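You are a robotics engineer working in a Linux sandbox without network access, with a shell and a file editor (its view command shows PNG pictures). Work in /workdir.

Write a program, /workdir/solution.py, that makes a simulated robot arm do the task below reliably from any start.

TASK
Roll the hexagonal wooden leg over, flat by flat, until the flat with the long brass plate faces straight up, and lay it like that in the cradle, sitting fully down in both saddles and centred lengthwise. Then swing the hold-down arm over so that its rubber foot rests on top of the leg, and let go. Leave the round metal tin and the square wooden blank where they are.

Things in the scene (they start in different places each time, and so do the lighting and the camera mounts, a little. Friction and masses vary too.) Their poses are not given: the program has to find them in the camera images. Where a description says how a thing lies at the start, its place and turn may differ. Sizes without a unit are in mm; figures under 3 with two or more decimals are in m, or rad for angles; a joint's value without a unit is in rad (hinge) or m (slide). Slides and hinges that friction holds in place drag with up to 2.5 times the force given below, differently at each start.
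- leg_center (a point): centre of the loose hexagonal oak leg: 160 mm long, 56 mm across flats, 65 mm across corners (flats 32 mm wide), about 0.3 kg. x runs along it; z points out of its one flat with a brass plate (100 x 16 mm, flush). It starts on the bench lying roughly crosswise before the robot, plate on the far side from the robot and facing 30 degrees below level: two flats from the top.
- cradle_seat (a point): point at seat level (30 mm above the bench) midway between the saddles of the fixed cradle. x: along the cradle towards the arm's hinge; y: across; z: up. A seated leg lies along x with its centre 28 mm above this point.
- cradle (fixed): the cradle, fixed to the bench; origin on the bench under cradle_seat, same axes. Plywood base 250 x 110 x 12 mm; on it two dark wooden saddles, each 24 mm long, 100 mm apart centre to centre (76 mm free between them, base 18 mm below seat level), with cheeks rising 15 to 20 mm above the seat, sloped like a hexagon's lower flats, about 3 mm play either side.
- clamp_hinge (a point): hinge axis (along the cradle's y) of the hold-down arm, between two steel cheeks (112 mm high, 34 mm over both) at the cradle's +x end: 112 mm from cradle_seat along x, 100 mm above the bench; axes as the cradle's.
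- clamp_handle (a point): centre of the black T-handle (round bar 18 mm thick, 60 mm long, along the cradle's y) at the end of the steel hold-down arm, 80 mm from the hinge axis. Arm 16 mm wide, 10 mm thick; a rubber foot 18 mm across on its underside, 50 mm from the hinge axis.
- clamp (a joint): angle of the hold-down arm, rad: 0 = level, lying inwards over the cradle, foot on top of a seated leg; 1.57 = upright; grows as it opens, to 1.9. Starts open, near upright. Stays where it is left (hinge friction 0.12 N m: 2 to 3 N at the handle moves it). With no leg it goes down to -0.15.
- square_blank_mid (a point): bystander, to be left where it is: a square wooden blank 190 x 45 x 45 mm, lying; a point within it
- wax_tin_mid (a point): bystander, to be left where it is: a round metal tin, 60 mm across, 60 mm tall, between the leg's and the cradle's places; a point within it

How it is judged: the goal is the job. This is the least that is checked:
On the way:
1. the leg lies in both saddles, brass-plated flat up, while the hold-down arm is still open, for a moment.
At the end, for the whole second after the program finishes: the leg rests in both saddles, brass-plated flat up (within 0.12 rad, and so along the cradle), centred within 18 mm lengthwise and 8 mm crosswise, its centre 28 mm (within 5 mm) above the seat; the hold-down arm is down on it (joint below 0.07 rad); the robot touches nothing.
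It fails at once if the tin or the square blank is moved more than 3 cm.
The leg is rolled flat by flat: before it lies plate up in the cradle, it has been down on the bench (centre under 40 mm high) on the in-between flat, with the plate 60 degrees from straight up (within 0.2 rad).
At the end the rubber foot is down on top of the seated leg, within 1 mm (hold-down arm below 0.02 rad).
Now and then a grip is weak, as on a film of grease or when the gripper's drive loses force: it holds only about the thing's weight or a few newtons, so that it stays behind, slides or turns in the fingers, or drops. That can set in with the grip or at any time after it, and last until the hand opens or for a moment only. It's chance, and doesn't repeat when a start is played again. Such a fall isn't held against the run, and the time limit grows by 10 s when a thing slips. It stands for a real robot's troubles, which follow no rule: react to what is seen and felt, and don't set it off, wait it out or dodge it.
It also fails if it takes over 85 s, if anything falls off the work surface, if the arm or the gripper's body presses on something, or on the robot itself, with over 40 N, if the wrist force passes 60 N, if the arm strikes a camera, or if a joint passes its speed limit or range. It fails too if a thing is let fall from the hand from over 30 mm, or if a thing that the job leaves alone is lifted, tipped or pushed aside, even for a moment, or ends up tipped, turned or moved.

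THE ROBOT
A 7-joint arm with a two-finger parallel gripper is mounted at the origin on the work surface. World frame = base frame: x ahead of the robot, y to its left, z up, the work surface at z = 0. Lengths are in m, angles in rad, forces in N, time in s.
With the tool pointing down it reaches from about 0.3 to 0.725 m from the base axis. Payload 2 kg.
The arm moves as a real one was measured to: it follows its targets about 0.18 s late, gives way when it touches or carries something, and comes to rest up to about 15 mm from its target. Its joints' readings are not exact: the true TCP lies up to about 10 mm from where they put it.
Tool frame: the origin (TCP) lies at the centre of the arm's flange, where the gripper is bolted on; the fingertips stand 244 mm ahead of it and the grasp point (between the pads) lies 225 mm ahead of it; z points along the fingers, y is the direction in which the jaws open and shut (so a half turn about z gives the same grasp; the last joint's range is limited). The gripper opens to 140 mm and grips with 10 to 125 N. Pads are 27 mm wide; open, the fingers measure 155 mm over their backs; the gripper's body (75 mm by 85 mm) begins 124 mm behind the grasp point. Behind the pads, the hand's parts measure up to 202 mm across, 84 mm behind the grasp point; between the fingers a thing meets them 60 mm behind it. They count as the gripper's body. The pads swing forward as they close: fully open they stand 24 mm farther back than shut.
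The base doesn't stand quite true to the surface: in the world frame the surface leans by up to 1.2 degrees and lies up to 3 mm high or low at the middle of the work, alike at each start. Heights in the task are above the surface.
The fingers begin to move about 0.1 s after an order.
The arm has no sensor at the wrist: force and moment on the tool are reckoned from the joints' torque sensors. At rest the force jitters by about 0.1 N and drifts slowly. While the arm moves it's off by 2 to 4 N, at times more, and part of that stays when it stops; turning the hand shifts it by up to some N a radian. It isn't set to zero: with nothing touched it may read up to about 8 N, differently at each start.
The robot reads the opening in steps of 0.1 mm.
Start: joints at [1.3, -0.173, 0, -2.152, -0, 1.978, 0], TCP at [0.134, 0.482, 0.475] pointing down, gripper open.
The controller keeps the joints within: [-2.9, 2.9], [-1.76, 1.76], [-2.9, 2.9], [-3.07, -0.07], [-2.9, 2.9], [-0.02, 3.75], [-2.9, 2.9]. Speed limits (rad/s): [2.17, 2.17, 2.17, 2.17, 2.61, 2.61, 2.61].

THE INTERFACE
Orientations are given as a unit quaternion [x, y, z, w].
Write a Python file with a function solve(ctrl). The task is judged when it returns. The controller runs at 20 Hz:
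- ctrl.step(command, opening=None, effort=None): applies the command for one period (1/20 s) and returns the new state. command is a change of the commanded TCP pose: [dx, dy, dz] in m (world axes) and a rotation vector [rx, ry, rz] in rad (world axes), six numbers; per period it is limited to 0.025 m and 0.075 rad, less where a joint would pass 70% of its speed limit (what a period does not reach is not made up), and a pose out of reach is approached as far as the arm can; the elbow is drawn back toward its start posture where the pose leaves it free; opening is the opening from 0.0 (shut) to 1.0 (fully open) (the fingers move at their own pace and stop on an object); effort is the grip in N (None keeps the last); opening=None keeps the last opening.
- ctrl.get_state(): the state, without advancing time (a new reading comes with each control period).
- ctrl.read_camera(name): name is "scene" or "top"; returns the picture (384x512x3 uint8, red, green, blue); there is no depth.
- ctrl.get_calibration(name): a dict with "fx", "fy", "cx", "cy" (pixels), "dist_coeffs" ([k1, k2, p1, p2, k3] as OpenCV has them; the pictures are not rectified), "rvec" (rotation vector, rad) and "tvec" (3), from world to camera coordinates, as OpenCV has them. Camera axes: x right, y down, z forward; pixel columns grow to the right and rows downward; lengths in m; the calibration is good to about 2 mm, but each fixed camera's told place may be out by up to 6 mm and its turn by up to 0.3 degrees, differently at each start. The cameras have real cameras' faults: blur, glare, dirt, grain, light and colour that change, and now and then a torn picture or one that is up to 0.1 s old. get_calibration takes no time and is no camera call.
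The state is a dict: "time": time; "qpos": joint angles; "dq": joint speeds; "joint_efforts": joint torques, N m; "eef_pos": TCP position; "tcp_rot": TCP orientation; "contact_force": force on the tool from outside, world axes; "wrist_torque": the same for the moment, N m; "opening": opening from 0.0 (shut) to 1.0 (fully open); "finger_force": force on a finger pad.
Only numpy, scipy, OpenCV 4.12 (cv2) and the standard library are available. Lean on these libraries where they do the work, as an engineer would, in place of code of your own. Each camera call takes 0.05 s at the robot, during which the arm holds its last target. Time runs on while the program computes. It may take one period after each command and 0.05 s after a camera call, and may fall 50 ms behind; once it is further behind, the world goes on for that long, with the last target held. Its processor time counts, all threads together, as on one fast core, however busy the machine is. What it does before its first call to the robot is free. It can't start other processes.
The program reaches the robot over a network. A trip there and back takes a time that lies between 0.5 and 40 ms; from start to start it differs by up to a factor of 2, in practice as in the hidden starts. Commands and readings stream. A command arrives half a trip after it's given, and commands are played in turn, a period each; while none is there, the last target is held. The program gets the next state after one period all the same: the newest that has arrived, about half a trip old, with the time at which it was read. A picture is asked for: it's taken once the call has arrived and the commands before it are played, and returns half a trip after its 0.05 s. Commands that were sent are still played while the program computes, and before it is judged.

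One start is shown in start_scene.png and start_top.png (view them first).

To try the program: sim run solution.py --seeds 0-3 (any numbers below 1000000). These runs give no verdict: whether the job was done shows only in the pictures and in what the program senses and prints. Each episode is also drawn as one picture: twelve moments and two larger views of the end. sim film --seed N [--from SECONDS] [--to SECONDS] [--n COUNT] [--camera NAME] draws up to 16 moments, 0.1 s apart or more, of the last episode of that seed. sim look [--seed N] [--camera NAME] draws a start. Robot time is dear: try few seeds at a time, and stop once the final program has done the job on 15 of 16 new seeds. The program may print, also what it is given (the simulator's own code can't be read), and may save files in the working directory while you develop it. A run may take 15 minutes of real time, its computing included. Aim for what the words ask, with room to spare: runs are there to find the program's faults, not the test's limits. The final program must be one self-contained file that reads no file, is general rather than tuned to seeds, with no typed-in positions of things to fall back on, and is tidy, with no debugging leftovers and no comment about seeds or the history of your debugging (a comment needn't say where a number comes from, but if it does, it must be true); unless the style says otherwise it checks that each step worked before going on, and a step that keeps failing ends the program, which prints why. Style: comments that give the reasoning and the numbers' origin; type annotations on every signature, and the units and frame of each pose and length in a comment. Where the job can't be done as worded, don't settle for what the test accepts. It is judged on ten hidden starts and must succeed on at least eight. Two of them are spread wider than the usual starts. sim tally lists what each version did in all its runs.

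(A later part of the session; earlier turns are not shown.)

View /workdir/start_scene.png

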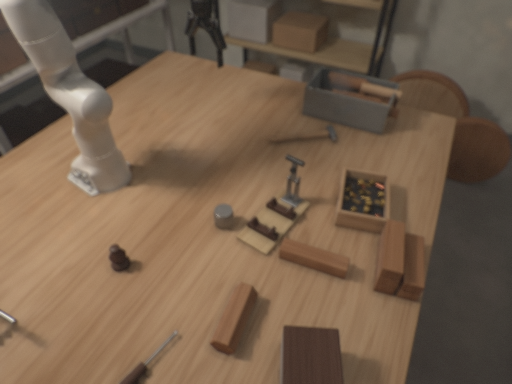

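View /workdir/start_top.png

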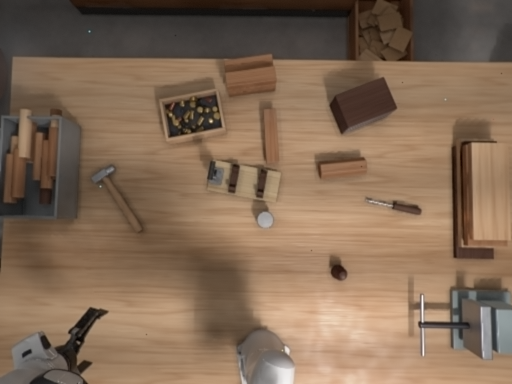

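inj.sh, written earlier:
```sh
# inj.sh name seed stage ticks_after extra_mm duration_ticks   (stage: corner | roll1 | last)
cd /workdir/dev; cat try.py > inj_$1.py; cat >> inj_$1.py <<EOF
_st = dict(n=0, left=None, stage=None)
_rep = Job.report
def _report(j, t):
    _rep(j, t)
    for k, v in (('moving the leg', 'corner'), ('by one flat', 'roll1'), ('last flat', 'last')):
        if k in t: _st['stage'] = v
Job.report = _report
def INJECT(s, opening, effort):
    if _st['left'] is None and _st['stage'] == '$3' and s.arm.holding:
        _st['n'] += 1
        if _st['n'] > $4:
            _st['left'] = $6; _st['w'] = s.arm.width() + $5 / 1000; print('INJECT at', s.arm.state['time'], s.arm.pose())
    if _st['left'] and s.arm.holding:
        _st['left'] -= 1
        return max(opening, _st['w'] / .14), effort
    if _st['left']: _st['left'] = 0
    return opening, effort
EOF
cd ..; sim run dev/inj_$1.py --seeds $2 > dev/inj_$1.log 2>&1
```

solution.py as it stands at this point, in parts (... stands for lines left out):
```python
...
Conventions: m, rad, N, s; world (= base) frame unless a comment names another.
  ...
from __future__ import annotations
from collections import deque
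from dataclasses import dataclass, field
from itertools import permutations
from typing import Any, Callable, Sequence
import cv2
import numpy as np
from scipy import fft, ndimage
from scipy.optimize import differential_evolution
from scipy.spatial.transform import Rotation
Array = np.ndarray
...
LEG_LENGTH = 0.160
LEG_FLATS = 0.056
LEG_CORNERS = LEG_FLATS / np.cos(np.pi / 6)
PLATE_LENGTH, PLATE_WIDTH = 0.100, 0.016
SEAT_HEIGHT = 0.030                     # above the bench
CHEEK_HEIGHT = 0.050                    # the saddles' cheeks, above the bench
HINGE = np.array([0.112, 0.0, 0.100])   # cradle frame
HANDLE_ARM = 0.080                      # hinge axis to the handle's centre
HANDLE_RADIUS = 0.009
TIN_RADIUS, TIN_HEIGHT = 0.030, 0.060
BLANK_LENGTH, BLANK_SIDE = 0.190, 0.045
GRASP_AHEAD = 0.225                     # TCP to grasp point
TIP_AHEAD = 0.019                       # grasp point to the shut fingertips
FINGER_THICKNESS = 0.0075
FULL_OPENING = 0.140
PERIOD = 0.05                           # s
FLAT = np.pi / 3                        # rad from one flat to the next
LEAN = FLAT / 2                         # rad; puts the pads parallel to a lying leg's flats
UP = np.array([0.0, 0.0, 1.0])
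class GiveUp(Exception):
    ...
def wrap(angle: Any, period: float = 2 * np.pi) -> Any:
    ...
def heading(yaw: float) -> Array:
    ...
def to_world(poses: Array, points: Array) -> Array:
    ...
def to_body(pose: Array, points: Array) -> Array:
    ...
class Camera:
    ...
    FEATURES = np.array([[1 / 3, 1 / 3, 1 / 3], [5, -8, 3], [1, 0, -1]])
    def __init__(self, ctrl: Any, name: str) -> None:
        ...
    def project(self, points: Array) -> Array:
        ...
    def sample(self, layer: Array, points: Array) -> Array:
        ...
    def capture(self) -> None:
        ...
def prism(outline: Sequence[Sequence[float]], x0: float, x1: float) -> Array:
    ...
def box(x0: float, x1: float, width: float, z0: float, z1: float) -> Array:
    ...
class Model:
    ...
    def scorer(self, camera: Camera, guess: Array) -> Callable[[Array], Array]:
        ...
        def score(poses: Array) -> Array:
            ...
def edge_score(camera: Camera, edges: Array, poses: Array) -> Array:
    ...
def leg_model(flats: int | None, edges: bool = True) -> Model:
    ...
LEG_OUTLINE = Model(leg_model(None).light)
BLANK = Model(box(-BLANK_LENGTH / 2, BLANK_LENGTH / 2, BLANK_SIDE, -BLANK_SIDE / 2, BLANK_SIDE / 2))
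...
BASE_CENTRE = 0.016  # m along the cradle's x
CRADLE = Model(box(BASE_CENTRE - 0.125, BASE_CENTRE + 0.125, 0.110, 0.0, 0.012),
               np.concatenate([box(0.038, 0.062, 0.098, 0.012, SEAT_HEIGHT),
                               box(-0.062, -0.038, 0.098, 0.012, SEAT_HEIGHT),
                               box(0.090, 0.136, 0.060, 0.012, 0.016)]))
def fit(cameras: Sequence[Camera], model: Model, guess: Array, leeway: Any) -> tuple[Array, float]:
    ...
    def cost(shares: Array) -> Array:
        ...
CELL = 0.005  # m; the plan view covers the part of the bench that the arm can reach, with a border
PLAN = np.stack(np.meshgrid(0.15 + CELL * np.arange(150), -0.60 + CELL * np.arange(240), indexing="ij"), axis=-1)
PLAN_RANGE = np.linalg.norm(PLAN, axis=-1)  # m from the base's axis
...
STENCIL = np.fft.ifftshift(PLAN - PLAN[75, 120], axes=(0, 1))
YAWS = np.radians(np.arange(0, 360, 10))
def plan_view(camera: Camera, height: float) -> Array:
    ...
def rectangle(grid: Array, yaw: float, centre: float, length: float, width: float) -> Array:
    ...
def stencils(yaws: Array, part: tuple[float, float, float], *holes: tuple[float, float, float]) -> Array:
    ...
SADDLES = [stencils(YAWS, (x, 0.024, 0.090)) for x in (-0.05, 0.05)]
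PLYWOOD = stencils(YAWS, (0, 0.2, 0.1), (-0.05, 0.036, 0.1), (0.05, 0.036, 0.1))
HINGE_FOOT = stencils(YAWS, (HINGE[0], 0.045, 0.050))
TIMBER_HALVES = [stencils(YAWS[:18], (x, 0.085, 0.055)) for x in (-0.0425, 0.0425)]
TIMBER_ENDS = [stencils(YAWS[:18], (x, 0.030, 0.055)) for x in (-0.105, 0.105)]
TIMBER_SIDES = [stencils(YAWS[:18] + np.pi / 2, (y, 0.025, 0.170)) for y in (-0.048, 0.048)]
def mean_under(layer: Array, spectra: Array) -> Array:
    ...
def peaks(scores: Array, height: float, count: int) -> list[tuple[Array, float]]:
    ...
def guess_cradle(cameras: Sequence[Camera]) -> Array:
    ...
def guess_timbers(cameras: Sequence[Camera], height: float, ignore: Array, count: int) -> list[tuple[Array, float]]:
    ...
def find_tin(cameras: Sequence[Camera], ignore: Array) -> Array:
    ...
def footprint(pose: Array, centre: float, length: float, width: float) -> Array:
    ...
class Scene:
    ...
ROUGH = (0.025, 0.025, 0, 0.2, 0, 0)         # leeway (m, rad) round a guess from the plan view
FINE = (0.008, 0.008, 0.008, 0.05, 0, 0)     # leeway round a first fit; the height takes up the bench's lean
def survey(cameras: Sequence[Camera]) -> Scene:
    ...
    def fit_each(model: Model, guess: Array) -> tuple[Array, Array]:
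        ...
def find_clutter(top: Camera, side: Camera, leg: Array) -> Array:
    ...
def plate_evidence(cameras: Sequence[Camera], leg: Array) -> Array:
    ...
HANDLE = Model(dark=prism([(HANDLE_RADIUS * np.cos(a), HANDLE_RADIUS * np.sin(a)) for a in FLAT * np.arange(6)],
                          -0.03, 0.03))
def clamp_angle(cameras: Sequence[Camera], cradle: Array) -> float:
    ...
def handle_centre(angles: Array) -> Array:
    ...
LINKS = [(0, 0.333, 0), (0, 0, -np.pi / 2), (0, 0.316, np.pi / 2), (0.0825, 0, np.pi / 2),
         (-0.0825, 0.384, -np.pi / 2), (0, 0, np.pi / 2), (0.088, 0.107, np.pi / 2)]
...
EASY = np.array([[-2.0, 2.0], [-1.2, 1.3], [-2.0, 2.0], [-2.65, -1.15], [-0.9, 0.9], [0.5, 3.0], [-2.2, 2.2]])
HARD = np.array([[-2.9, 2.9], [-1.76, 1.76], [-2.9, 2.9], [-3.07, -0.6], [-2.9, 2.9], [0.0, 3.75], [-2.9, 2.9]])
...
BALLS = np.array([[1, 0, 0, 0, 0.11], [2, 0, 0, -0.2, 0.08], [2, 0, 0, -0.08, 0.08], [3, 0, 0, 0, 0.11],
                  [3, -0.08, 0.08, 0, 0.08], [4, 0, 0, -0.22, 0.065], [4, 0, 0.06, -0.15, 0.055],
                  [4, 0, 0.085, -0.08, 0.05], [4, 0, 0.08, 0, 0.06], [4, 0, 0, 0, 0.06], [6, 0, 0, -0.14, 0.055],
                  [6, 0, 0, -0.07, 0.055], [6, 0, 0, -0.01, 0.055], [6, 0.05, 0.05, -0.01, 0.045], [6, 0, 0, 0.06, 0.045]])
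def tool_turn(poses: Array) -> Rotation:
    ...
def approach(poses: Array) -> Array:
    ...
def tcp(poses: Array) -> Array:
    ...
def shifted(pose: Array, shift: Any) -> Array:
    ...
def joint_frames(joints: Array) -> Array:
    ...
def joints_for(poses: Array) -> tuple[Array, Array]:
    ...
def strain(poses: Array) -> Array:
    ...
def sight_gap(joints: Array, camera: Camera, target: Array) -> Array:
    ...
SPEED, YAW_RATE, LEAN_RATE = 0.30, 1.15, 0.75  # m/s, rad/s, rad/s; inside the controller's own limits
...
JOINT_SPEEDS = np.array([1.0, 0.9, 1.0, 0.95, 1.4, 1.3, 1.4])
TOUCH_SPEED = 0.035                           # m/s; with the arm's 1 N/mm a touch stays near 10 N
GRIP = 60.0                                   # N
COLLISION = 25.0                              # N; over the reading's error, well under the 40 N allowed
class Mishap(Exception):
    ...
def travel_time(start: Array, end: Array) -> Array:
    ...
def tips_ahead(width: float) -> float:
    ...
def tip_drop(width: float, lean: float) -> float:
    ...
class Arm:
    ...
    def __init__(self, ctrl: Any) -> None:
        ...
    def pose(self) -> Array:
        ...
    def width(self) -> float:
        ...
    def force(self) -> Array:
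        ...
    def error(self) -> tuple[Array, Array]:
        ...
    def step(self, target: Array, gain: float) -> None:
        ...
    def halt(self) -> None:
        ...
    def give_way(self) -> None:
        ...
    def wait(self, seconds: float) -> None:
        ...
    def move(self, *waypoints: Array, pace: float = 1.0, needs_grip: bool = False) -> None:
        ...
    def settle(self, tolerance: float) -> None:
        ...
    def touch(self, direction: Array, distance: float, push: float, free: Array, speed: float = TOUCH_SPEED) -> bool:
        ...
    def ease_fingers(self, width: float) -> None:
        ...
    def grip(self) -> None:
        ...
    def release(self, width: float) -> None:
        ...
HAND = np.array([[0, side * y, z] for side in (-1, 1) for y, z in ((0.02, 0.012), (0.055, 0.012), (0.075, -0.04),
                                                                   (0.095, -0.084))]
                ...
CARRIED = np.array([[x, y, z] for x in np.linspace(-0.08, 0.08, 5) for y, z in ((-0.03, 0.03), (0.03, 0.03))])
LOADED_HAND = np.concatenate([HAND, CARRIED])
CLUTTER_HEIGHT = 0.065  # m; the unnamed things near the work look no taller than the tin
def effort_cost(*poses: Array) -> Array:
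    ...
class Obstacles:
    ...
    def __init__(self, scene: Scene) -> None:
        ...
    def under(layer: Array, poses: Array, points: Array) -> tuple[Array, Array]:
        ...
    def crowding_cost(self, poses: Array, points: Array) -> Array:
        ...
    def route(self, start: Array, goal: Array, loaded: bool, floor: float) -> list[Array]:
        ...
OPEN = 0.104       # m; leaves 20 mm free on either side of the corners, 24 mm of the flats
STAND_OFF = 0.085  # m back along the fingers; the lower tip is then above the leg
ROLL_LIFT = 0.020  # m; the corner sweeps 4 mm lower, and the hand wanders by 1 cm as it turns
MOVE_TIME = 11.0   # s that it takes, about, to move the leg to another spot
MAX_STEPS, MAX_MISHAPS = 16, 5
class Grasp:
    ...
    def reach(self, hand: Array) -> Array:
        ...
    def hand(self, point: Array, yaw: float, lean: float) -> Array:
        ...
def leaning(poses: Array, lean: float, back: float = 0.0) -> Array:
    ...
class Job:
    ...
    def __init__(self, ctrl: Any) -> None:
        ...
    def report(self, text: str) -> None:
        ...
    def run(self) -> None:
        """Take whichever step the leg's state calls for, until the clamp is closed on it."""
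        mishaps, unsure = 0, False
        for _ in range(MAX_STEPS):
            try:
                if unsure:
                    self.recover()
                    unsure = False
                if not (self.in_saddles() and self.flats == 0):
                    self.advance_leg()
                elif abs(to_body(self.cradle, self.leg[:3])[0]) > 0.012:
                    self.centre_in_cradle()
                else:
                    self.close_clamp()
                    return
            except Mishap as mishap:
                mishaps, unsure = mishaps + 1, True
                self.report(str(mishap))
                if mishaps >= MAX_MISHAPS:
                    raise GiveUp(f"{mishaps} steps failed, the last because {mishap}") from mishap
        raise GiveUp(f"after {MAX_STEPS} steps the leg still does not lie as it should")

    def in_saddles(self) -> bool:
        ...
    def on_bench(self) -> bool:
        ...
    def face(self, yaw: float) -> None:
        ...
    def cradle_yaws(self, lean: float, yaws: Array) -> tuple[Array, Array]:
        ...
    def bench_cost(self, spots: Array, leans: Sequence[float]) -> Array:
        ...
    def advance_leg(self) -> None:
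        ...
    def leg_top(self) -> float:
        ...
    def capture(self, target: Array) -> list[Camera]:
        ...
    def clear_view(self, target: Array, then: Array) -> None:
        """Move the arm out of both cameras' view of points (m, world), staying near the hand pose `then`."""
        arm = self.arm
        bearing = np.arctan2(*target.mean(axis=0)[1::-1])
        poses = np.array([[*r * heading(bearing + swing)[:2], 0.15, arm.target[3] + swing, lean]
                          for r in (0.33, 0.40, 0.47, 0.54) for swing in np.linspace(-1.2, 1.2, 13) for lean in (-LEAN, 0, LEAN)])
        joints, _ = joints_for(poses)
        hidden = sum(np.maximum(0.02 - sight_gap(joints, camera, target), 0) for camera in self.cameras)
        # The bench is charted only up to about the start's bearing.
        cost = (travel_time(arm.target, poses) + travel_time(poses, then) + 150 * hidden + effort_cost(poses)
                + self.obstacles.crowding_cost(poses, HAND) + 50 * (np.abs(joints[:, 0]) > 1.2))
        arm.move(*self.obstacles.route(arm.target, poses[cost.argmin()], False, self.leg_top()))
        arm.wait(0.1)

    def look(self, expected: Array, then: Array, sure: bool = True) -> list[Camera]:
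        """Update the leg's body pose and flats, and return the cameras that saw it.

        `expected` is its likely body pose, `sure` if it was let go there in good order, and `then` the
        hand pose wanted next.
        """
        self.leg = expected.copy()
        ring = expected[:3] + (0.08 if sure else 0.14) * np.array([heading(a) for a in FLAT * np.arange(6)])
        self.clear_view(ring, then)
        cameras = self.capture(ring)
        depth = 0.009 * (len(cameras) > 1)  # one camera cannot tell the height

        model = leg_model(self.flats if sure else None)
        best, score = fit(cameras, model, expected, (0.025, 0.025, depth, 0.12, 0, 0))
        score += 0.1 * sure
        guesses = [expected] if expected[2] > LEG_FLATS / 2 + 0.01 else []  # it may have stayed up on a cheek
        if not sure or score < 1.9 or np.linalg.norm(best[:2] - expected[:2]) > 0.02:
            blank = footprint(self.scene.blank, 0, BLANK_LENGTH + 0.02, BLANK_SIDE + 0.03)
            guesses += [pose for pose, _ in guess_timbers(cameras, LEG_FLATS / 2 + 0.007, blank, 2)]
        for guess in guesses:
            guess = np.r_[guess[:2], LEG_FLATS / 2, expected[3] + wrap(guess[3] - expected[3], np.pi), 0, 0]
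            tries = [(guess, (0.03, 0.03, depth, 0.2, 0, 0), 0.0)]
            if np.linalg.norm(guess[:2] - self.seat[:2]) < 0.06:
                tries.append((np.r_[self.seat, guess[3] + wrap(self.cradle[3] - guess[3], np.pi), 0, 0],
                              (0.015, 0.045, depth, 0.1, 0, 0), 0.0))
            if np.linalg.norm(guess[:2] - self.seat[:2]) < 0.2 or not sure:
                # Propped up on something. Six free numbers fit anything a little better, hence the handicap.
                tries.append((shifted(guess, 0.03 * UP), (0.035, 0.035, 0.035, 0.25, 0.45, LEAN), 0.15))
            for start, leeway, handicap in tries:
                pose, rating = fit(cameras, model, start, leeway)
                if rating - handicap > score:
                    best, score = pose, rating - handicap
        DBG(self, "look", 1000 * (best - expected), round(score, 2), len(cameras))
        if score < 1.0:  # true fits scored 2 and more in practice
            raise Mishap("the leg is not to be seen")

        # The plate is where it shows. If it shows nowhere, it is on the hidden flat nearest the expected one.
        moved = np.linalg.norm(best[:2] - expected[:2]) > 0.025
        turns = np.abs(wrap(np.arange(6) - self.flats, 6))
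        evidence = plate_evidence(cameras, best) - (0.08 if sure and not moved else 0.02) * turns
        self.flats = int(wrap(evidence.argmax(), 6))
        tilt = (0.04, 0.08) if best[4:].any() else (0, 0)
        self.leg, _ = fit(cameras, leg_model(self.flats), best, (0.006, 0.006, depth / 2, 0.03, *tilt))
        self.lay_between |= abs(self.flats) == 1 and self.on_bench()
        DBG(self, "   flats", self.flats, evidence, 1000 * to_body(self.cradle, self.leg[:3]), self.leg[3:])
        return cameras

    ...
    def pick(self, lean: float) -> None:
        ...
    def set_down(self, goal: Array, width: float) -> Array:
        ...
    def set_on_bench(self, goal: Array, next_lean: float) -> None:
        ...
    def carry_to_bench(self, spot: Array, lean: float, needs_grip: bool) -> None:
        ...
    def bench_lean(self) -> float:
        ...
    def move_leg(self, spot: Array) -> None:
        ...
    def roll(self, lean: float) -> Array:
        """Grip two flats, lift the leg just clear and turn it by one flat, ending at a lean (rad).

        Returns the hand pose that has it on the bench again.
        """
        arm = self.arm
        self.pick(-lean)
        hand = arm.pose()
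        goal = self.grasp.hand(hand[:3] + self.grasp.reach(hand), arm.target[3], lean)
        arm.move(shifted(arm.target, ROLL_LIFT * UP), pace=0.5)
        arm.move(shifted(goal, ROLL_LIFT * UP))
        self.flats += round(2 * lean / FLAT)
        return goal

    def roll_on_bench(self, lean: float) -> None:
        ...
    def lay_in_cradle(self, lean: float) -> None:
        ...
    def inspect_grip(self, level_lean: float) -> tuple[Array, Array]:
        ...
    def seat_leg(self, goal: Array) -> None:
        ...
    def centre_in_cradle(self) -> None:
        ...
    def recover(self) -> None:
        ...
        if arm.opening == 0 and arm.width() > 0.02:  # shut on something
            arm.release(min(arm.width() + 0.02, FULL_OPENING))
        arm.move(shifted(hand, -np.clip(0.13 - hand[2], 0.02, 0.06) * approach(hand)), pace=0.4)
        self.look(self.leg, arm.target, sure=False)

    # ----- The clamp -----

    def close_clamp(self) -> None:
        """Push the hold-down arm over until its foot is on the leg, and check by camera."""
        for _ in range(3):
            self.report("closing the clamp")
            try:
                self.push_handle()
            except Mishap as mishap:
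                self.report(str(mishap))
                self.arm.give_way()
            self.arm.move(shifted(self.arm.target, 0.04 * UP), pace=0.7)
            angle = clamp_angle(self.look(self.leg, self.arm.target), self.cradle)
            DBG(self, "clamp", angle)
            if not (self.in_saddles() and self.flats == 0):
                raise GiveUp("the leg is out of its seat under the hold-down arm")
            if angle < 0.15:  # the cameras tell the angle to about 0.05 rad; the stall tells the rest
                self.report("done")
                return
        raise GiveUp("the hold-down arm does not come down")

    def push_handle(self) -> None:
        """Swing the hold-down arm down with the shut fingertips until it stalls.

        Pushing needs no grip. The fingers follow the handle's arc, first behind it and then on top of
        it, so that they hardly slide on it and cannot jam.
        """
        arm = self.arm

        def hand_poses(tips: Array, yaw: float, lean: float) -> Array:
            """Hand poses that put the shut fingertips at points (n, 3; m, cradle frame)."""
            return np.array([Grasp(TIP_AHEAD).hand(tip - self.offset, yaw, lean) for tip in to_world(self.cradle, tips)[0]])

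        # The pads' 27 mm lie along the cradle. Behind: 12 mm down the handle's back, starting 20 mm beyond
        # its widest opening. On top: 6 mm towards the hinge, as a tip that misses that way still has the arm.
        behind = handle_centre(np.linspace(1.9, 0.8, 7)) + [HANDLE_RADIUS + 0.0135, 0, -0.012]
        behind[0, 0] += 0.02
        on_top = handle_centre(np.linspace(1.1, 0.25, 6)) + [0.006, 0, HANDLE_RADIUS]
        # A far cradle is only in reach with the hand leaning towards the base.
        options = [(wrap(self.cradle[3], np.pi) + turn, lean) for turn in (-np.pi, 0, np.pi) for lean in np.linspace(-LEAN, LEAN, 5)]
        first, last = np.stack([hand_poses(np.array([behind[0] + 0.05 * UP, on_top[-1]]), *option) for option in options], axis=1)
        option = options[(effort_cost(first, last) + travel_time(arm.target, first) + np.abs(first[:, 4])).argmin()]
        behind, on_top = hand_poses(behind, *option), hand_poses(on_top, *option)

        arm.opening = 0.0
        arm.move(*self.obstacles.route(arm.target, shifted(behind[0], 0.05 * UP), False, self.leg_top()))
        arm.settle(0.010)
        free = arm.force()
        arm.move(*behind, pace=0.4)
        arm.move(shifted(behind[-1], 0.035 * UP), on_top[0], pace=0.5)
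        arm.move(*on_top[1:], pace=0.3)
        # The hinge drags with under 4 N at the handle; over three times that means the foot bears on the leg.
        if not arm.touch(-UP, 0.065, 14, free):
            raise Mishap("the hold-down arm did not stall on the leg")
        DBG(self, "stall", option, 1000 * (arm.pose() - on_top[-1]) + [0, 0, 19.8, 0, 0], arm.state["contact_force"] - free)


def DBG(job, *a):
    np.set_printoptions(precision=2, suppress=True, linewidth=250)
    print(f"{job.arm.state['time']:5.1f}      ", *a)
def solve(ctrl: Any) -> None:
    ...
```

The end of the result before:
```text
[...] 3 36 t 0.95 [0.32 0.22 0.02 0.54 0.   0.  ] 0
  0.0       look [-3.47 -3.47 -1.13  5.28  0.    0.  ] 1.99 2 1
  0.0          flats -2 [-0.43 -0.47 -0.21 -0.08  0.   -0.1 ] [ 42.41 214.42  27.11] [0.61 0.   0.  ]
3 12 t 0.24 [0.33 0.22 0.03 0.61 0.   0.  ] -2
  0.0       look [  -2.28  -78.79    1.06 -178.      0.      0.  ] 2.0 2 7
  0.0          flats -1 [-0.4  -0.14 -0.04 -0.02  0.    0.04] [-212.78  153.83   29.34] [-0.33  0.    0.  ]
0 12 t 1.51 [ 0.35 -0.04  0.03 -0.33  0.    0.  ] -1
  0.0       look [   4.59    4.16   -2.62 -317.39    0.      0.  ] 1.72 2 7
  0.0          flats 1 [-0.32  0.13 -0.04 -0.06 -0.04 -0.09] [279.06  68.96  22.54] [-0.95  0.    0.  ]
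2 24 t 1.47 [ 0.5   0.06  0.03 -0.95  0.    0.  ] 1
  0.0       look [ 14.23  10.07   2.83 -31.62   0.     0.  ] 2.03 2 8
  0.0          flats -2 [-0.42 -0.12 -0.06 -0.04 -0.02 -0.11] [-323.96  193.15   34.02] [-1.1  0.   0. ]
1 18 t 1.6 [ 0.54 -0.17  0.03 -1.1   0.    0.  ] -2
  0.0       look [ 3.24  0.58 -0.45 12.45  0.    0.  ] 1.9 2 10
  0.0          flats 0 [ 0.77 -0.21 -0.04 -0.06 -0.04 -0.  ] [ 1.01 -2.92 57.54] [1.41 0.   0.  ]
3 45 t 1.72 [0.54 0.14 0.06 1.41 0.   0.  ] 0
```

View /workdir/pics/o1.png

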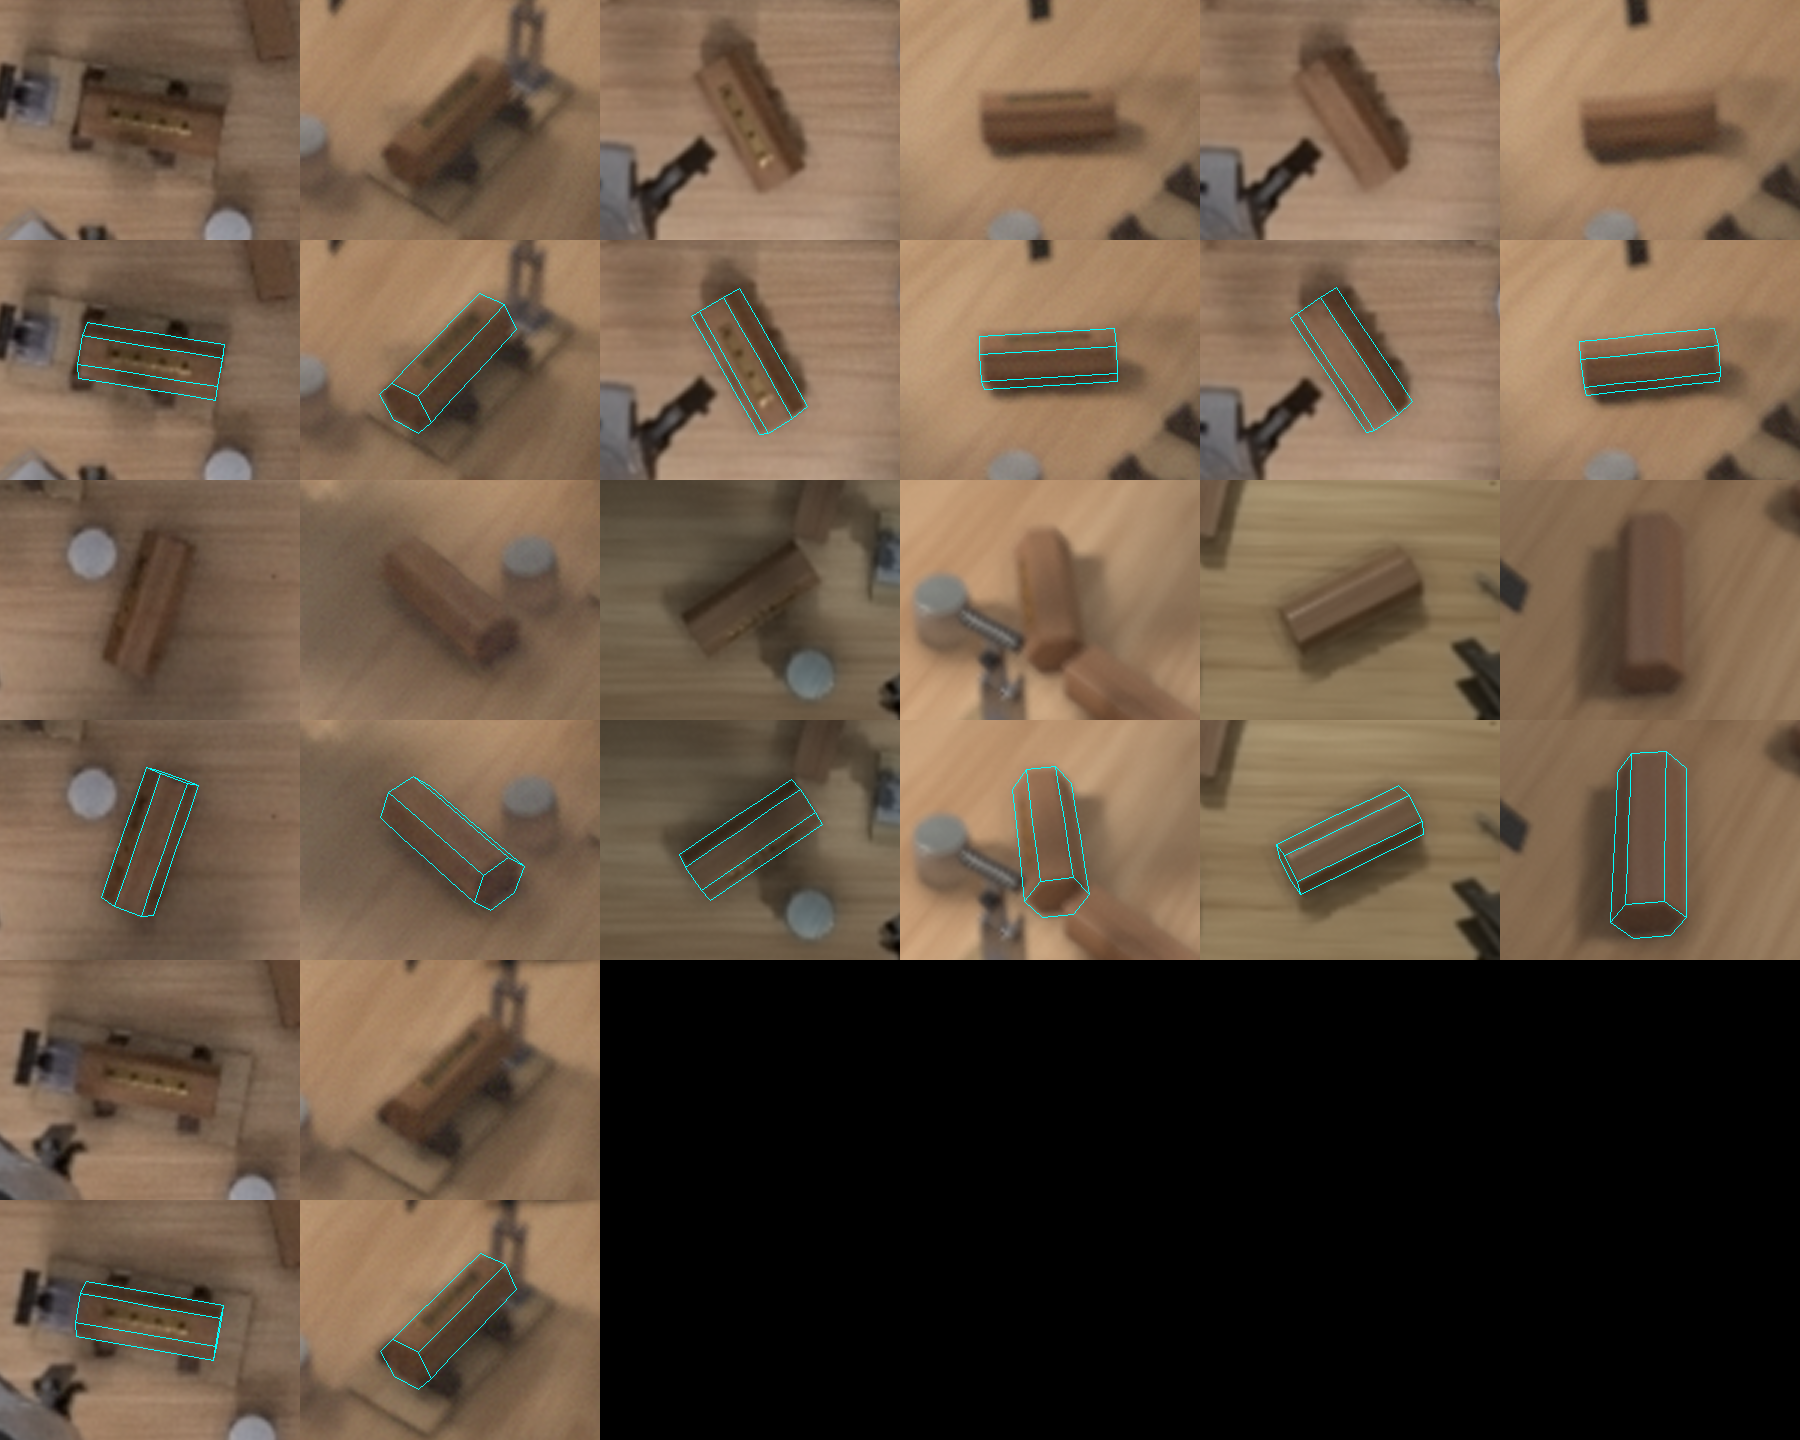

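```bash
cd /workdir/dev; python3 - <<'EOF'
s=open('p4_job.py').read()
a=s.index("    def close_clamp(self)"); b=s.index("        arm = self.arm\n\n        def hand_poses")
s=s[:a]+'''    def close_clamp(self) -> None:
        """Push the hold-down arm over until its foot is on the leg, and check by feel and by camera."""
        for aim in (0.0, 0.010, -0.010):  # m along the cradle; a miss is most likely an error that way
            self.report("closing the clamp")
            try:
                self.push_handle(aim)
                stalled = True
            except Mishap as mishap:
                stalled = False
                self.report(str(mishap))
                self.arm.give_way()
            self.arm.move(shifted(self.arm.target, 0.04 * UP), pace=0.7)
            angle = clamp_angle(self.look(self.leg, self.arm.target), self.cradle)
            self.report(f"the hold-down arm is seen at {angle:.2f} rad")
            if not (self.in_saddles() and self.flats == 0):
                raise GiveUp("the leg is out of its seat under the hold-down arm")
            if stalled and angle < 0.15:  # the cameras tell the angle to about 0.05 rad; the stall tells the rest
                return
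        raise GiveUp("the hold-down arm does not come down on the leg")

    def push_handle(self, aim: float) -> None:
        """Swing the hold-down arm down with the shut fingertips, `aim` (m) nearer the hinge, until it stalls.

        Pushing needs no grip. The fingers follow the handle's arc, first behind it and then on top of
        it, so that they hardly slide on it and cannot jam.
        """
'''+s[b:]
s=s.replace('''            return np.array([Grasp(TIP_AHEAD).hand(tip - self.offset, yaw, lean) for tip in to_world(self.cradle, tips)[0]])
''','''            tips = to_world(self.cradle, tips + [aim, 0, 0])[0] - self.offset
            return np.array([Grasp(TIP_AHEAD).hand(tip, yaw, lean) for tip in tips])
''')
s=s.replace('''            raise Mishap("the hold-down arm did not stall on the leg")
        DBG(self, "stall", option, 1000 * (arm.pose() - on_top[-1]) + [0, 0, 19.8, 0, 0], arm.state["contact_force"] - free)
''','''            raise Mishap("the hold-down arm did not stall on the leg")
        # Fingertips that slid off the handle would stall on the leg itself, 23 mm lower.
        above = arm.pose()[2] - hand_poses(handle_centre(np.zeros(1)) + HANDLE_RADIUS * UP, *option)[0, 2]
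        self.report(f"the push stalled {1000 * above:+.0f} mm from the height of the closed handle")
        if abs(above) > 0.014:
            raise Mishap("the fingers were not on the closed handle")
''')
s=s.replace('''                    self.close_clamp()
                    return
''','''                    self.close_clamp()
                    self.report("done")
                    return
''')
s=s.replace('''        DBG(self, "   flats", self.flats, evidence, 1000 * to_body(self.cradle, self.leg[:3]), self.leg[3:])
''','''        DBG(self, "   flats", self.flats, evidence, self.leg[3:])
        x, y, z = 1000 * (to_body(self.cradle, self.leg[:3]) - to_body(self.cradle, self.seat))
        self.report(f"the leg is seen ({x:.0f}, {y:.0f}, {z:.0f}) mm from its seat, {abs(self.flats)} flats from plate-up")
''')
open('p4_job.py','w').write(s)
EOF
cat > build.sh <<'EOF'
cd /workdir/dev; cat p1_head.py p2_vision.py p3_arm.py p4_job.py rec.py > try.py
cat p1_head.py p2_vision.py p3_arm.py p4_job.py | python3 -c "
import sys,re
s=sys.stdin.read()
s=re.sub(r'def DBG\(.*?\n\n\n','',s,flags=re.S)
print(''.join(l for l in s.splitlines(True) if not l.strip().startswith('DBG(')),end='')" > ../solution.py
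EOF
sh build.sh; mv ../data/run_* ../data/old/; cd ..
(sh dev/inj.sh E 16 last 50 2.6 400 & sleep 2; sh dev/inj.sh F 18 last 88 12 30 & sleep 2; sh dev/inj.sh G 19 roll1 0 3.5 400 & sleep 2; sh dev/inj.sh H 20 last 25 3.0 400 & wait); cat dev/inj_[EFGH].log | cut -c1-220
```

```text
seed 16: ran (61.38 s, 2.25 s of it while the program computed)
  peaks (forces smoothed over 0.04 s; joint_speed as a share of its limit): {'wrist_N': 16.94, 'joint_speed': 0.53}
  printed:
      0.0       plan [(19.0, np.float64(1.44), False), (19.8, np.float64(-1.7), False), (111.7, np.float64(1.44), True)] [ 0.44 -0.12  0.03  4.58 -0.   -0.  ] [ 0.52 -0.18  0.04  0.18  0.  ]
      0.0 s  moving the leg to where it can be rolled
      5.5       touch True [ 4.05 -2.36  4.08  2.86  7.62] 0.0
      6.7       grip 61.8 61 [ 0.34 -0.47 -0.27]
      9.7       down [ 5.09 -0.93  2.94 -5.73 -1.1 ] [-2.94  1.01  9.35]
     12.2       look [-4.85  3.18  2.33 -4.83  0.    0.  ] 3.07 2 1
     12.2          flats 2 [-0.68 -0.29 -0.   -0.08 -0.16 -0.24] [0.16 0.   0.  ]
     12.2 s  the leg is seen (-487, 52, -26) mm from its seat, 2 flats from plate-up
     12.2       plan [(5.0, np.float64(0.16), True), (16.1, np.float64(0.16), False), (54.8, np.float64(-2.98), False)] [ 0.52 -0.17  0.03  3.31 -0.   -0.  ] None
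     12.2 s  rolling the leg by one flat
     15.7       touch True [ 2.63 -0.91 -1.86  3.03  5.16] 0.0
     16.9       grip 53.3 62 [-3.62  0.17 -0.4 ]
     20.7       down [ 0.3  -0.71  5.87 -0.14 -4.81] [-1.12 -0.83  4.81]
     21.5       pressed [  2.07  -2.     3.58   0.92 -15.72] [-3.25  1.31 11.26] 19
     24.0       look [-10.44  -4.75   3.31 -20.96   0.     0.  ] 3.09 2 1
     24.0          flats 1 [-0.49  0.51 -0.08 -0.16 -0.24 -0.27] [0.15 0.   0.  ]
     24.0 s  the leg is seen (-493, 58, -25) mm from its seat, 1 flats from plate-up
     24.0       plan [(5.0, np.float64(0.15), True), (16.1, np.float64(0.15), False), (55.5, np.float64(-3.0), False)] [ 0.52 -0.18  0.03  3.29 -0.   -0.  ] None
     24.0 s  rolling the last flat and taking the leg to the cradle
     27.5       touch True [ 4.17 -0.37 -0.79  0.68 10.24] 0.0
     28.7       grip 53.4 62 [-3.13  2.04 -2.79]
    INJECT at 31.1583 [ 0.51 -0.17  0.06  0.13 -0.5 ]
     31.5 s  the grip went weak
     31.6 s  setting the leg down to grip it afresh
     33.6       down [ 0.33 -1.6   6.8  14.38 -8.42] [-2.42  1.55  9.09]
     34.4       pressed [  1.79  -4.46  -0.72  26.44 -14.39] [-3.81  1.87 13.06] 5
     36.6       look [-13.65   4.13   4.65 -17.53   0.     0.  ] 3.28 2 1
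     36.6          flats 0 [ 1.25 -0.24 -0.16 -0.24 -0.16 -0.17] [-0.  0.  0.]
     36.6 s  the leg is seen (-489, 78, -24) mm from its seat, 0 flats from plate-up
     36.6       plan [(5.1, np.float64(-0.0), True), (5.5, np.float64(-0.0), True), (10.3, np.float64(-3.14), True)] [ 0.5  -0.18  0.03  3.14 -0.   -0.  ] None
     36.6 s  taking the leg to the cradle
     39.4       touch True [-1.74  2.55 -1.34 -1.48  3.33] 0.0
     40.6       grip 53.7 61 [-2.62 -0.06  2.94]
     43.9       held [-0.83 -9.64  2.89  0.    0.    0.  ] 2.51 [ -1.24 -10.59   1.95  22.82 -38.55   0.  ] 2.53 2 -0.5345498663692227
     47.6       down [ -0.38   1.03   2.25 -10.81  -5.46] [1.87 1.27 7.73]
     51.4       look [-1.7   0.11 -0.09  7.36  0.    0.  ] 3.06 2 4
     51.4          flats 0 [ 0.82 -0.17 -0.16 -0.24 -0.16 -0.14] [-1.33  0.    0.  ]
     51.4 s  the leg is seen (1, 2, -0) mm from its seat, 0 flats from plate-up
     51.4 s  closing the clamp
     57.8 s  the push stalled +1 mm from the height of the closed handle
     59.4       look [-0.68 -0.26  0.18 18.97  0.    0.  ] 2.51 2 4
     59.4          flats 0 [ 0.22 -0.19 -0.16 -0.24 -0.16 -0.22] [-1.31  0.    0.  ]
     59.4 s  the leg is seen (0, 2, 0) mm from its seat, 0 flats from plate-up
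     59.4 s  the hold-down arm is seen at 0.02 rad
     59.4 s  done
    WEAK [(20.83, 22, 55.4), (20.88, 21, 55.5), (20.93, 21, 55.5)] [(34.41, 5, 58.1)] 77
    MAXERR 0.048 31.8
    FILE 1799220959801
seed 16 drawn, picture: /workdir/pics/film_44_16.png
1 run
seed 18: ran (61.63 s, 2.92 s of it while the program computed)
  peaks (forces smoothed over 0.04 s; joint_speed as a share of its limit): {'wrist_N': 22.34, 'joint_speed': 0.56}
  printed:
      0.0       plan [(17.3, np.float64(0.85), False), (18.7, np.float64(-2.29), False), (177.8, np.float64(0.85), True)] [ 0.65 -0.26  0.03  3.99 -0.   -0.  ] [ 0.47 -0.16  0.04 -0.57 -0.  ]
      0.0 s  moving the leg to where it can be rolled
      6.5       touch True [-1.17  0.91  9.24  0.55  7.15] 0.0
      7.7       grip 61.5 61 [ 1.35 -0.92  0.31]
     10.5       down [-2.5   1.66 -0.67 -4.53  3.61] [-0.33  1.14  6.04]
     12.9       look [-7.15 12.11  0.35  3.89  0.    0.  ] 2.3 2 1
     12.9          flats 2 [-0.53 -0.17  0.   -0.08 -0.16 -0.33] [-0.57  0.    0.  ]
     12.9 s  the leg is seen (-247, -17, -30) mm from its seat, 2 flats from plate-up
     12.9       plan [(4.6, np.float64(-0.57), True), (13.6, np.float64(-0.57), False), (92.3, np.float64(2.57), False)] [ 0.46 -0.15  0.03  2.57 -0.   -0.  ] None
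     12.9 s  rolling the leg by one flat
     16.5       touch True [ 5.66  1.54 -5.27  1.22  4.57] 0.0
     17.7       grip 53.5 61 [3.58 0.03 0.47]
     21.2       down [ -0.63  -2.29   4.83  -8.81 -15.61] [-3.17 -0.01  7.76]
     23.8       look [ -9.46   5.9    0.18 -12.25   0.     0.  ] 2.15 2 1
     23.8          flats 1 [-0.46  0.07 -0.08 -0.16 -0.24 -0.24] [-0.6  0.   0. ]
     23.8 s  the leg is seen (-246, -12, -30) mm from its seat, 1 flats from plate-up
     23.8       plan [(4.6, np.float64(-0.6), True), (13.6, np.float64(-0.6), False), (87.6, np.float64(2.54), False)] [ 0.46 -0.14  0.03  2.54 -0.   -0.  ] None
     23.8 s  rolling the last flat and taking the leg to the cradle
     27.1       touch True [ 0.97 -0.56  0.4   2.46  3.67] 0.0
     28.3       grip 53.5 61 [ 3.6   0.64 -0.99]
     32.1       held [-6.23  6.69 -5.04  0.    0.    0.  ] 2.49 [ -7.65  15.02  -7.8  -32.19  55.34   0.  ] 2.5 2 -0.5268232129401447
    INJECT at 33.1417 [ 0.45  0.05  0.12 -1.54 -0.52]
     34.6       down [ 5.26 -0.28 16.03 -3.17  4.62] [ 0.75 -1.49  0.84]
     36.3       pressed [ -1.     0.61 -20.22  -6.07 -18.5 ] [-2.25 -1.27  9.82] 4
     39.6       look [  1.23 -24.09  -2.08   4.31   0.     0.  ] 2.48 2 7
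     39.6          flats 0 [ 0.71 -0.12 -0.16 -0.24 -0.16 -0.23] [-1.53  0.    0.  ]
     39.6 s  the leg is seen (-24, -0, -2) mm from its seat, 0 flats from plate-up
     39.6 s  centring the leg in the cradle
     43.8       touch False [ 5.08  0.38  4.86  2.89 -6.22] 0.011952696622874395
     45.5       grip 53.7 61 [ 2.9  -1.83 -0.11]
     47.4       down [-3.8  -1.11  1.1  -3.22 -7.51] [ 0.   -1.96  8.22]
     51.6       look [-2.3  -3.57 -3.01 10.07  0.    0.  ] 2.77 2 4
     51.6          flats 0 [ 0.83 -0.11 -0.16 -0.24 -0.16 -0.17] [-1.52  0.    0.  ]
     51.6 s  the leg is seen (-3, 3, -4) mm from its seat, 0 flats from plate-up
     51.6 s  closing the clamp
     57.7 s  the push stalled +6 mm from the height of the closed handle
     59.6       look [ 0.23 -0.5   0.21 25.44  0.    0.  ] 2.52 2 4
     59.6          flats 0 [ 0.51 -0.1  -0.16 -0.24 -0.16 -0.26] [-1.49  0.    0.  ]
     59.6 s  the leg is seen (-4, 3, -3) mm from its seat, 0 flats from plate-up
     59.6 s  the hold-down arm is seen at -0.00 rad
     59.6 s  done
    WEAK [(31.49, 26, 54.9), (31.54, 23, 55.0), (33.29, 0, 60.8)] [(36.29, 4, 66.9)] 63
    MAXERR 0.053 49.1
    FILE 1799220968285
seed 18 drawn, picture: /workdir/pics/film_45_18.png
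1 run
seed 19: ran (59.16 s, 2.14 s of it while the program computed)
  peaks (forces smoothed over 0.04 s; joint_speed as a share of its limit): {'wrist_N': 15.18, 'joint_speed': 0.54}
  printed:
      0.0       plan [(17.2, np.float64(0.73), False), (19.4, np.float64(-2.41), False), (66.5, np.float64(0.73), True)] [ 0.42 -0.18  0.03  3.87 -0.   -0.  ] [ 0.39 -0.08  0.04 -0.19  0.  ]
      0.0 s  moving the leg to where it can be rolled
      5.2       touch True [ 3.7  -2.51  6.23  2.49  1.72] 0.0
      6.5       grip 61.8 61 [ 1.12  0.14 -0.88]
      8.8       down [-1.47 -0.48  0.01 -0.89  0.4 ] [-1.72  0.24  5.31]
     11.4       look [-10.63   8.03   2.13   9.97   0.     0.  ] 2.28 2 1
     11.4          flats 2 [-0.5  -0.25  0.   -0.08 -0.16 -0.34] [-0.19  0.    0.  ]
     11.4 s  the leg is seen (-376, 67, -27) mm from its seat, 2 flats from plate-up
     11.4       plan [(3.6, np.float64(-0.19), True), (20.4, np.float64(-0.19), False), (162.8, np.float64(2.95), False)] [ 0.38 -0.07  0.03  2.95 -0.   -0.  ] None
     11.4 s  rolling the leg by one flat
     14.3       touch True [ 2.68  2.98 -5.31 -0.67  3.19] 0.0
     15.5       grip 53.5 62 [ 1.64 -0.31 -0.12]
    INJECT at 15.4583 [ 0.38 -0.08  0.04 -0.2   0.53]
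     18.4       down [-0.68 -1.65 21.85 -6.98 -1.19] [-0.02  1.62  5.1 ]
     19.1       pressed [  0.05  -3.25  20.54 -12.16  -9.44] [-2.39  1.94 12.14] 5
     21.9       look [-14.17 -11.07   1.42  28.34   0.     0.  ] 2.05 2 1
     21.9          flats 2 [-0.46 -0.17 -0.08 -0.16 -0.24 -0.24] [-0.17  0.    0.  ]
     21.9 s  the leg is seen (-391, 80, -28) mm from its seat, 2 flats from plate-up
     21.9       plan [(3.6, np.float64(-0.17), True), (23.4, np.float64(-0.17), False), (146.2, np.float64(-3.31), False)] [ 0.37 -0.09  0.03  2.97 -0.   -0.  ] None
     21.9 s  rolling the leg by one flat
     25.2       touch True [ 2.44 -1.48  1.36  2.08  5.32] 0.0
     26.4       grip 53.5 62 [ 0.94 -0.61 -0.91]
     29.7       down [-0.3  -1.32  4.93 -7.11 -6.17] [-1.73  0.32  4.59]
     32.7       look [ -7.37  14.94   0.95 -19.16   0.     0.  ] 2.2 2 1
     32.7          flats 1 [-0.42  0.2  -0.08 -0.16 -0.24 -0.27] [-0.2  0.   0. ]
     32.7 s  the leg is seen (-382, 84, -28) mm from its seat, 1 flats from plate-up
     32.7       plan [(3.6, np.float64(-0.2), True), (26.4, np.float64(-0.2), False), (160.4, np.float64(-3.34), False)] [ 0.36 -0.08  0.03  2.95 -0.   -0.  ] None
     32.7 s  rolling the last flat and taking the leg to the cradle
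     36.0       touch True [ 2.75 -0.66  0.34  1.27  5.52] 0.0
     37.2       grip 53.5 62 [ 0.9  -0.68 -0.86]
     41.9       held [-9.26  7.16  3.4   0.    0.    0.  ] 2.28 [ -7.76   7.87   4.32 -36.26  61.17   0.  ] 2.3 2 -0.535050397502979
     44.7       down [  3.23   2.13   2.73 -10.13  -0.97] [ 0.35 -0.87  7.15]
     47.9       look [ 1.97  0.86 -0.21  8.14  0.    0.  ] 2.54 2 4
     47.9          flats 0 [ 0.69 -0.1  -0.16 -0.24 -0.16 -0.17] [-1.54  0.    0.  ]
     47.9 s  the leg is seen (1, -2, -1) mm from its seat, 0 flats from plate-up
     47.9 s  closing the clamp
     55.4 s  the push stalled -2 mm from the height of the closed handle
     57.1       look [  0.34   0.17  -1.14 -17.6    0.     0.  ] 2.31 2 4
     57.1          flats 0 [ 0.44 -0.07 -0.16 -0.24 -0.16 -0.16] [-1.56  0.    0.  ]
     57.1 s  the leg is seen (1, -2, -2) mm from its seat, 0 flats from plate-up
     57.1 s  the hold-down arm is seen at 0.07 rad
     57.1 s  done
    WEAK [(15.61, 1, 56.8), (15.66, 0, 57.0), (15.71, 0, 57.0)] [(19.06, 5, 59.0)] 70
    MAXERR 0.025 47.2
    FILE 1799220961331
seed 19 drawn, picture: /workdir/pics/film_46_19.png
1 run
seed 20: ran (62.96 s, 2.33 s of it while the program computed)
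  peaks (forces smoothed over 0.04 s; joint_speed as a share of its limit): {'wrist_N': 18.47, 'joint_speed': 0.54}
  printed:
      0.0       plan [(10.0, np.float64(-1.35), True), (18.3, np.float64(1.79), False), (18.5, np.float64(-1.35), False)] [ 0.52 -0.2   0.03  1.79  0.    0.  ] None
      0.0 s  rolling the leg by one flat
      5.7       touch True [ 13.22   2.63   4.07 -12.74  -0.93] 0.0
      7.0       grip 53.3 62 [ 4.23 -5.33 -0.3 ]
     11.2       down [-0.26  1.49 -0.59 -2.77  9.63] [-0.88  0.69  5.01]
     14.2       look [ -0.11  -8.24   0.98 -47.59   0.     0.  ] 2.85 2 1
     14.2          flats -1 [-0.48 -0.23 -0.24 -0.16 -0.08  0.16] [-1.4  0.   0. ]
     14.2 s  the leg is seen (-517, 80, -25) mm from its seat, 1 flats from plate-up
     14.2       plan [(8.3, np.float64(-1.4), True), (16.5, np.float64(-1.4), False), (18.4, np.float64(1.74), False)] [ 0.53 -0.2   0.03  1.74 -0.   -0.  ] None
     14.2 s  rolling the last flat and taking the leg to the cradle
     18.2       touch True [ 6.3  -5.48  1.6  -1.03 -7.  ] 0.0
     19.4       grip 53.3 61 [ 5.77 -5.61 -2.65]
    INJECT at 20.6583 [ 0.54 -0.21  0.07 -1.4  -0.3 ]
     22.1 s  the grip went weak
     22.2 s  setting the leg down to grip it afresh
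     23.7       down [ 0.23 -4.   15.97  4.26 -2.78] [-1.52  1.95  5.98]
     24.6       pressed [ 7.23 -3.92 13.49 -1.93  8.01] [-1.51  2.14 10.53] 5
     26.6       look [-0.97 16.94  1.17 69.03  0.    0.  ] 2.15 2 1
     26.6          flats -1 [-0.37 -0.14 -0.16 -0.24 -0.16  0.1 ] [-1.32  0.    0.  ]
     26.6 s  the leg is seen (-532, 53, -24) mm from its seat, 1 flats from plate-up
     26.6       plan [(16.4, np.float64(-1.32), False), (18.4, np.float64(1.82), False), (28.8, np.float64(-1.32), True)] [ 0.56 -0.21  0.03  1.82 -0.   -0.  ] [ 0.4  -0.14  0.04 -0.07  0.  ]
     26.6 s  moving the leg to where it can be rolled
     30.0       touch True [ 4.51 -2.03 -0.5  -2.12 -3.31] 0.0
     31.2       grip 61.7 61 [ 2.24 -5.13  0.42]
     33.8       down [-3.11  1.07  0.8   1.87 -2.37] [-1.39  0.07  9.3 ]
     36.1       look [-7.52 -0.09  2.75 -5.17  0.    0.  ] 2.67 2 1
     36.1          flats -1 [-0.45 -0.33 -0.24 -0.16 -0.08  0.05] [-0.08  0.    0.  ]
     36.1 s  the leg is seen (-407, 186, -23) mm from its seat, 1 flats from plate-up
     36.1       plan [(5.7, np.float64(-0.08), True), (15.6, np.float64(-0.08), False), (94.8, np.float64(-3.22), False)] [ 0.39 -0.14  0.03  3.06 -0.   -0.  ] None
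     36.1 s  rolling the last flat and taking the leg to the cradle
     39.6       touch True [ 3.26 -3.13 -3.4  -1.43 -3.98] 0.0
     40.8       grip 53.7 60 [ 4.76 -1.25 -0.84]
     45.9       held [-2.42  4.   -7.56  0.    0.    0.  ] 2.54 [-2.84  3.63 -7.44  4.02  6.87  0.  ] 2.54 2 0.5299352627591903
     49.4       down [  3.65   3.35  -6.08 -10.55  -0.64] [ 1.6  -0.48  6.31]
     53.0       look [ 1.69  4.07 -2.    4.27  0.    0.  ] 3.02 2 4
     53.0          flats 0 [ 0.61 -0.18 -0.16 -0.24 -0.16 -0.12] [1.9 0.  0. ]
     53.0 s  the leg is seen (4, -3, -3) mm from its seat, 0 flats from plate-up
     53.0 s  closing the clamp
     59.3 s  the push stalled +0 mm from the height of the closed handle
     60.9       look [  0.46   0.27   0.09 -28.55   0.     0.  ] 2.6 2 4
     60.9          flats 0 [ 0.34 -0.24 -0.16 -0.24 -0.16 -0.09] [1.87 0.   0.  ]
     60.9 s  the leg is seen (4, -3, -3) mm from its seat, 0 flats from plate-up
     60.9 s  the hold-down arm is seen at -0.00 rad
     60.9 s  done
    WEAK [(20.81, 4, 56.1), (20.86, 1, 56.3), (20.91, 0, 56.3)] [(24.56, 5, 58.3)] 75
    MAXERR 0.034 52.4
    FILE 1799220967084
seed 20 drawn, picture: /workdir/pics/film_47_20.png
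1 run
```

View /workdir/pics/film_45_18.png

```bash
cd /workdir; sim tally | tail -6; cat dev/trace.py
```

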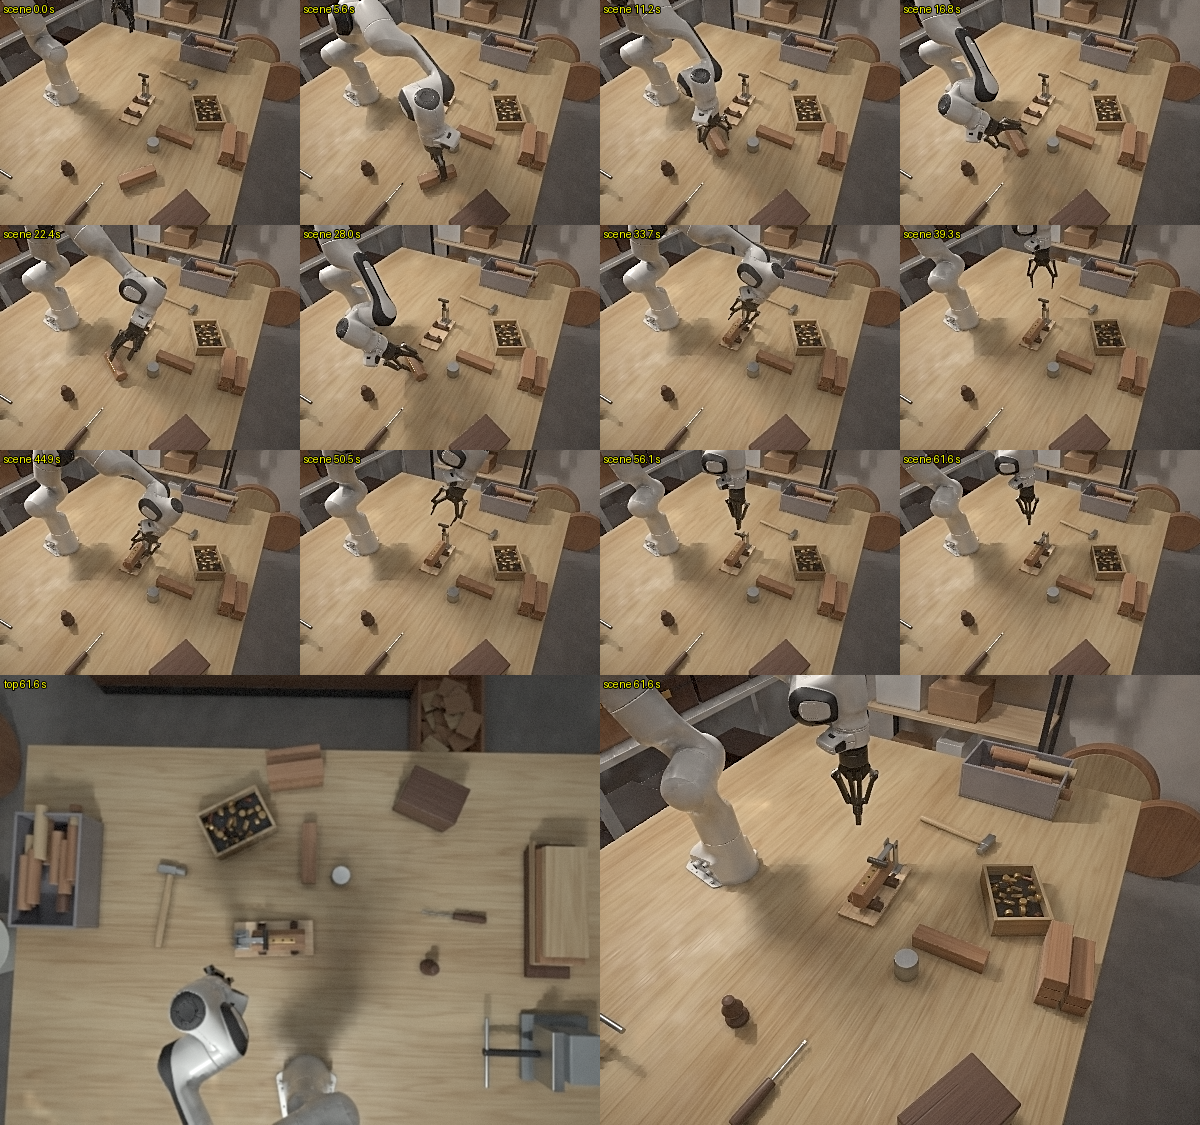

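```text
version 12, dev/inj_D.py: 1 runs, on seeds 6; peak wrist force 16 N, highest fall 14 mm, largest shift of a thing to be left alone 0 mm
version 13, dev/inj_E.py: 1 runs, on seeds 16; peak wrist force 17 N, highest fall 0 mm, largest shift of a thing to be left alone 0 mm
version 14, dev/inj_G.py: 1 runs, on seeds 19; peak wrist force 15 N, highest fall 1 mm, largest shift of a thing to be left alone 0 mm
version 15, dev/inj_H.py: 1 runs, on seeds 20; peak wrist force 18 N, highest fall 0 mm, largest shift of a thing to be left alone 0 mm
version 16, dev/inj_F.py: 1 runs, on seeds 18; peak wrist force 22 N, highest fall 22 mm, largest shift of a thing to be left alone 0 mm
The program as it stands hasn't run.
from show import *
r=pickle.load(open(runs()[int(sys.argv[1])],'rb'));a,b=float(sys.argv[2]),float(sys.argv[3]);n=int(sys.argv[4])
np.set_printoptions(precision=1)
for i,(s,tg,due,op,h) in enumerate(r['log']):
    if a<=s['time']<=b and i%n==0:
        A=Rotation.from_quat(s['tcp_rot']);g=s['eef_pos']+A.apply([0,0,.225])
        print(f"{s['time']:.2f}",tg*1000,(g-due[:3])*1000,(A*tool_turn(due).inv()).as_rotvec()*1000,'F',s['contact_force']-r['log'][0][0]['contact_force'],round(s['opening']*140,1),round(s['finger_force'],1),s['qpos'],round(max(abs(s['dq'])),1))
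```

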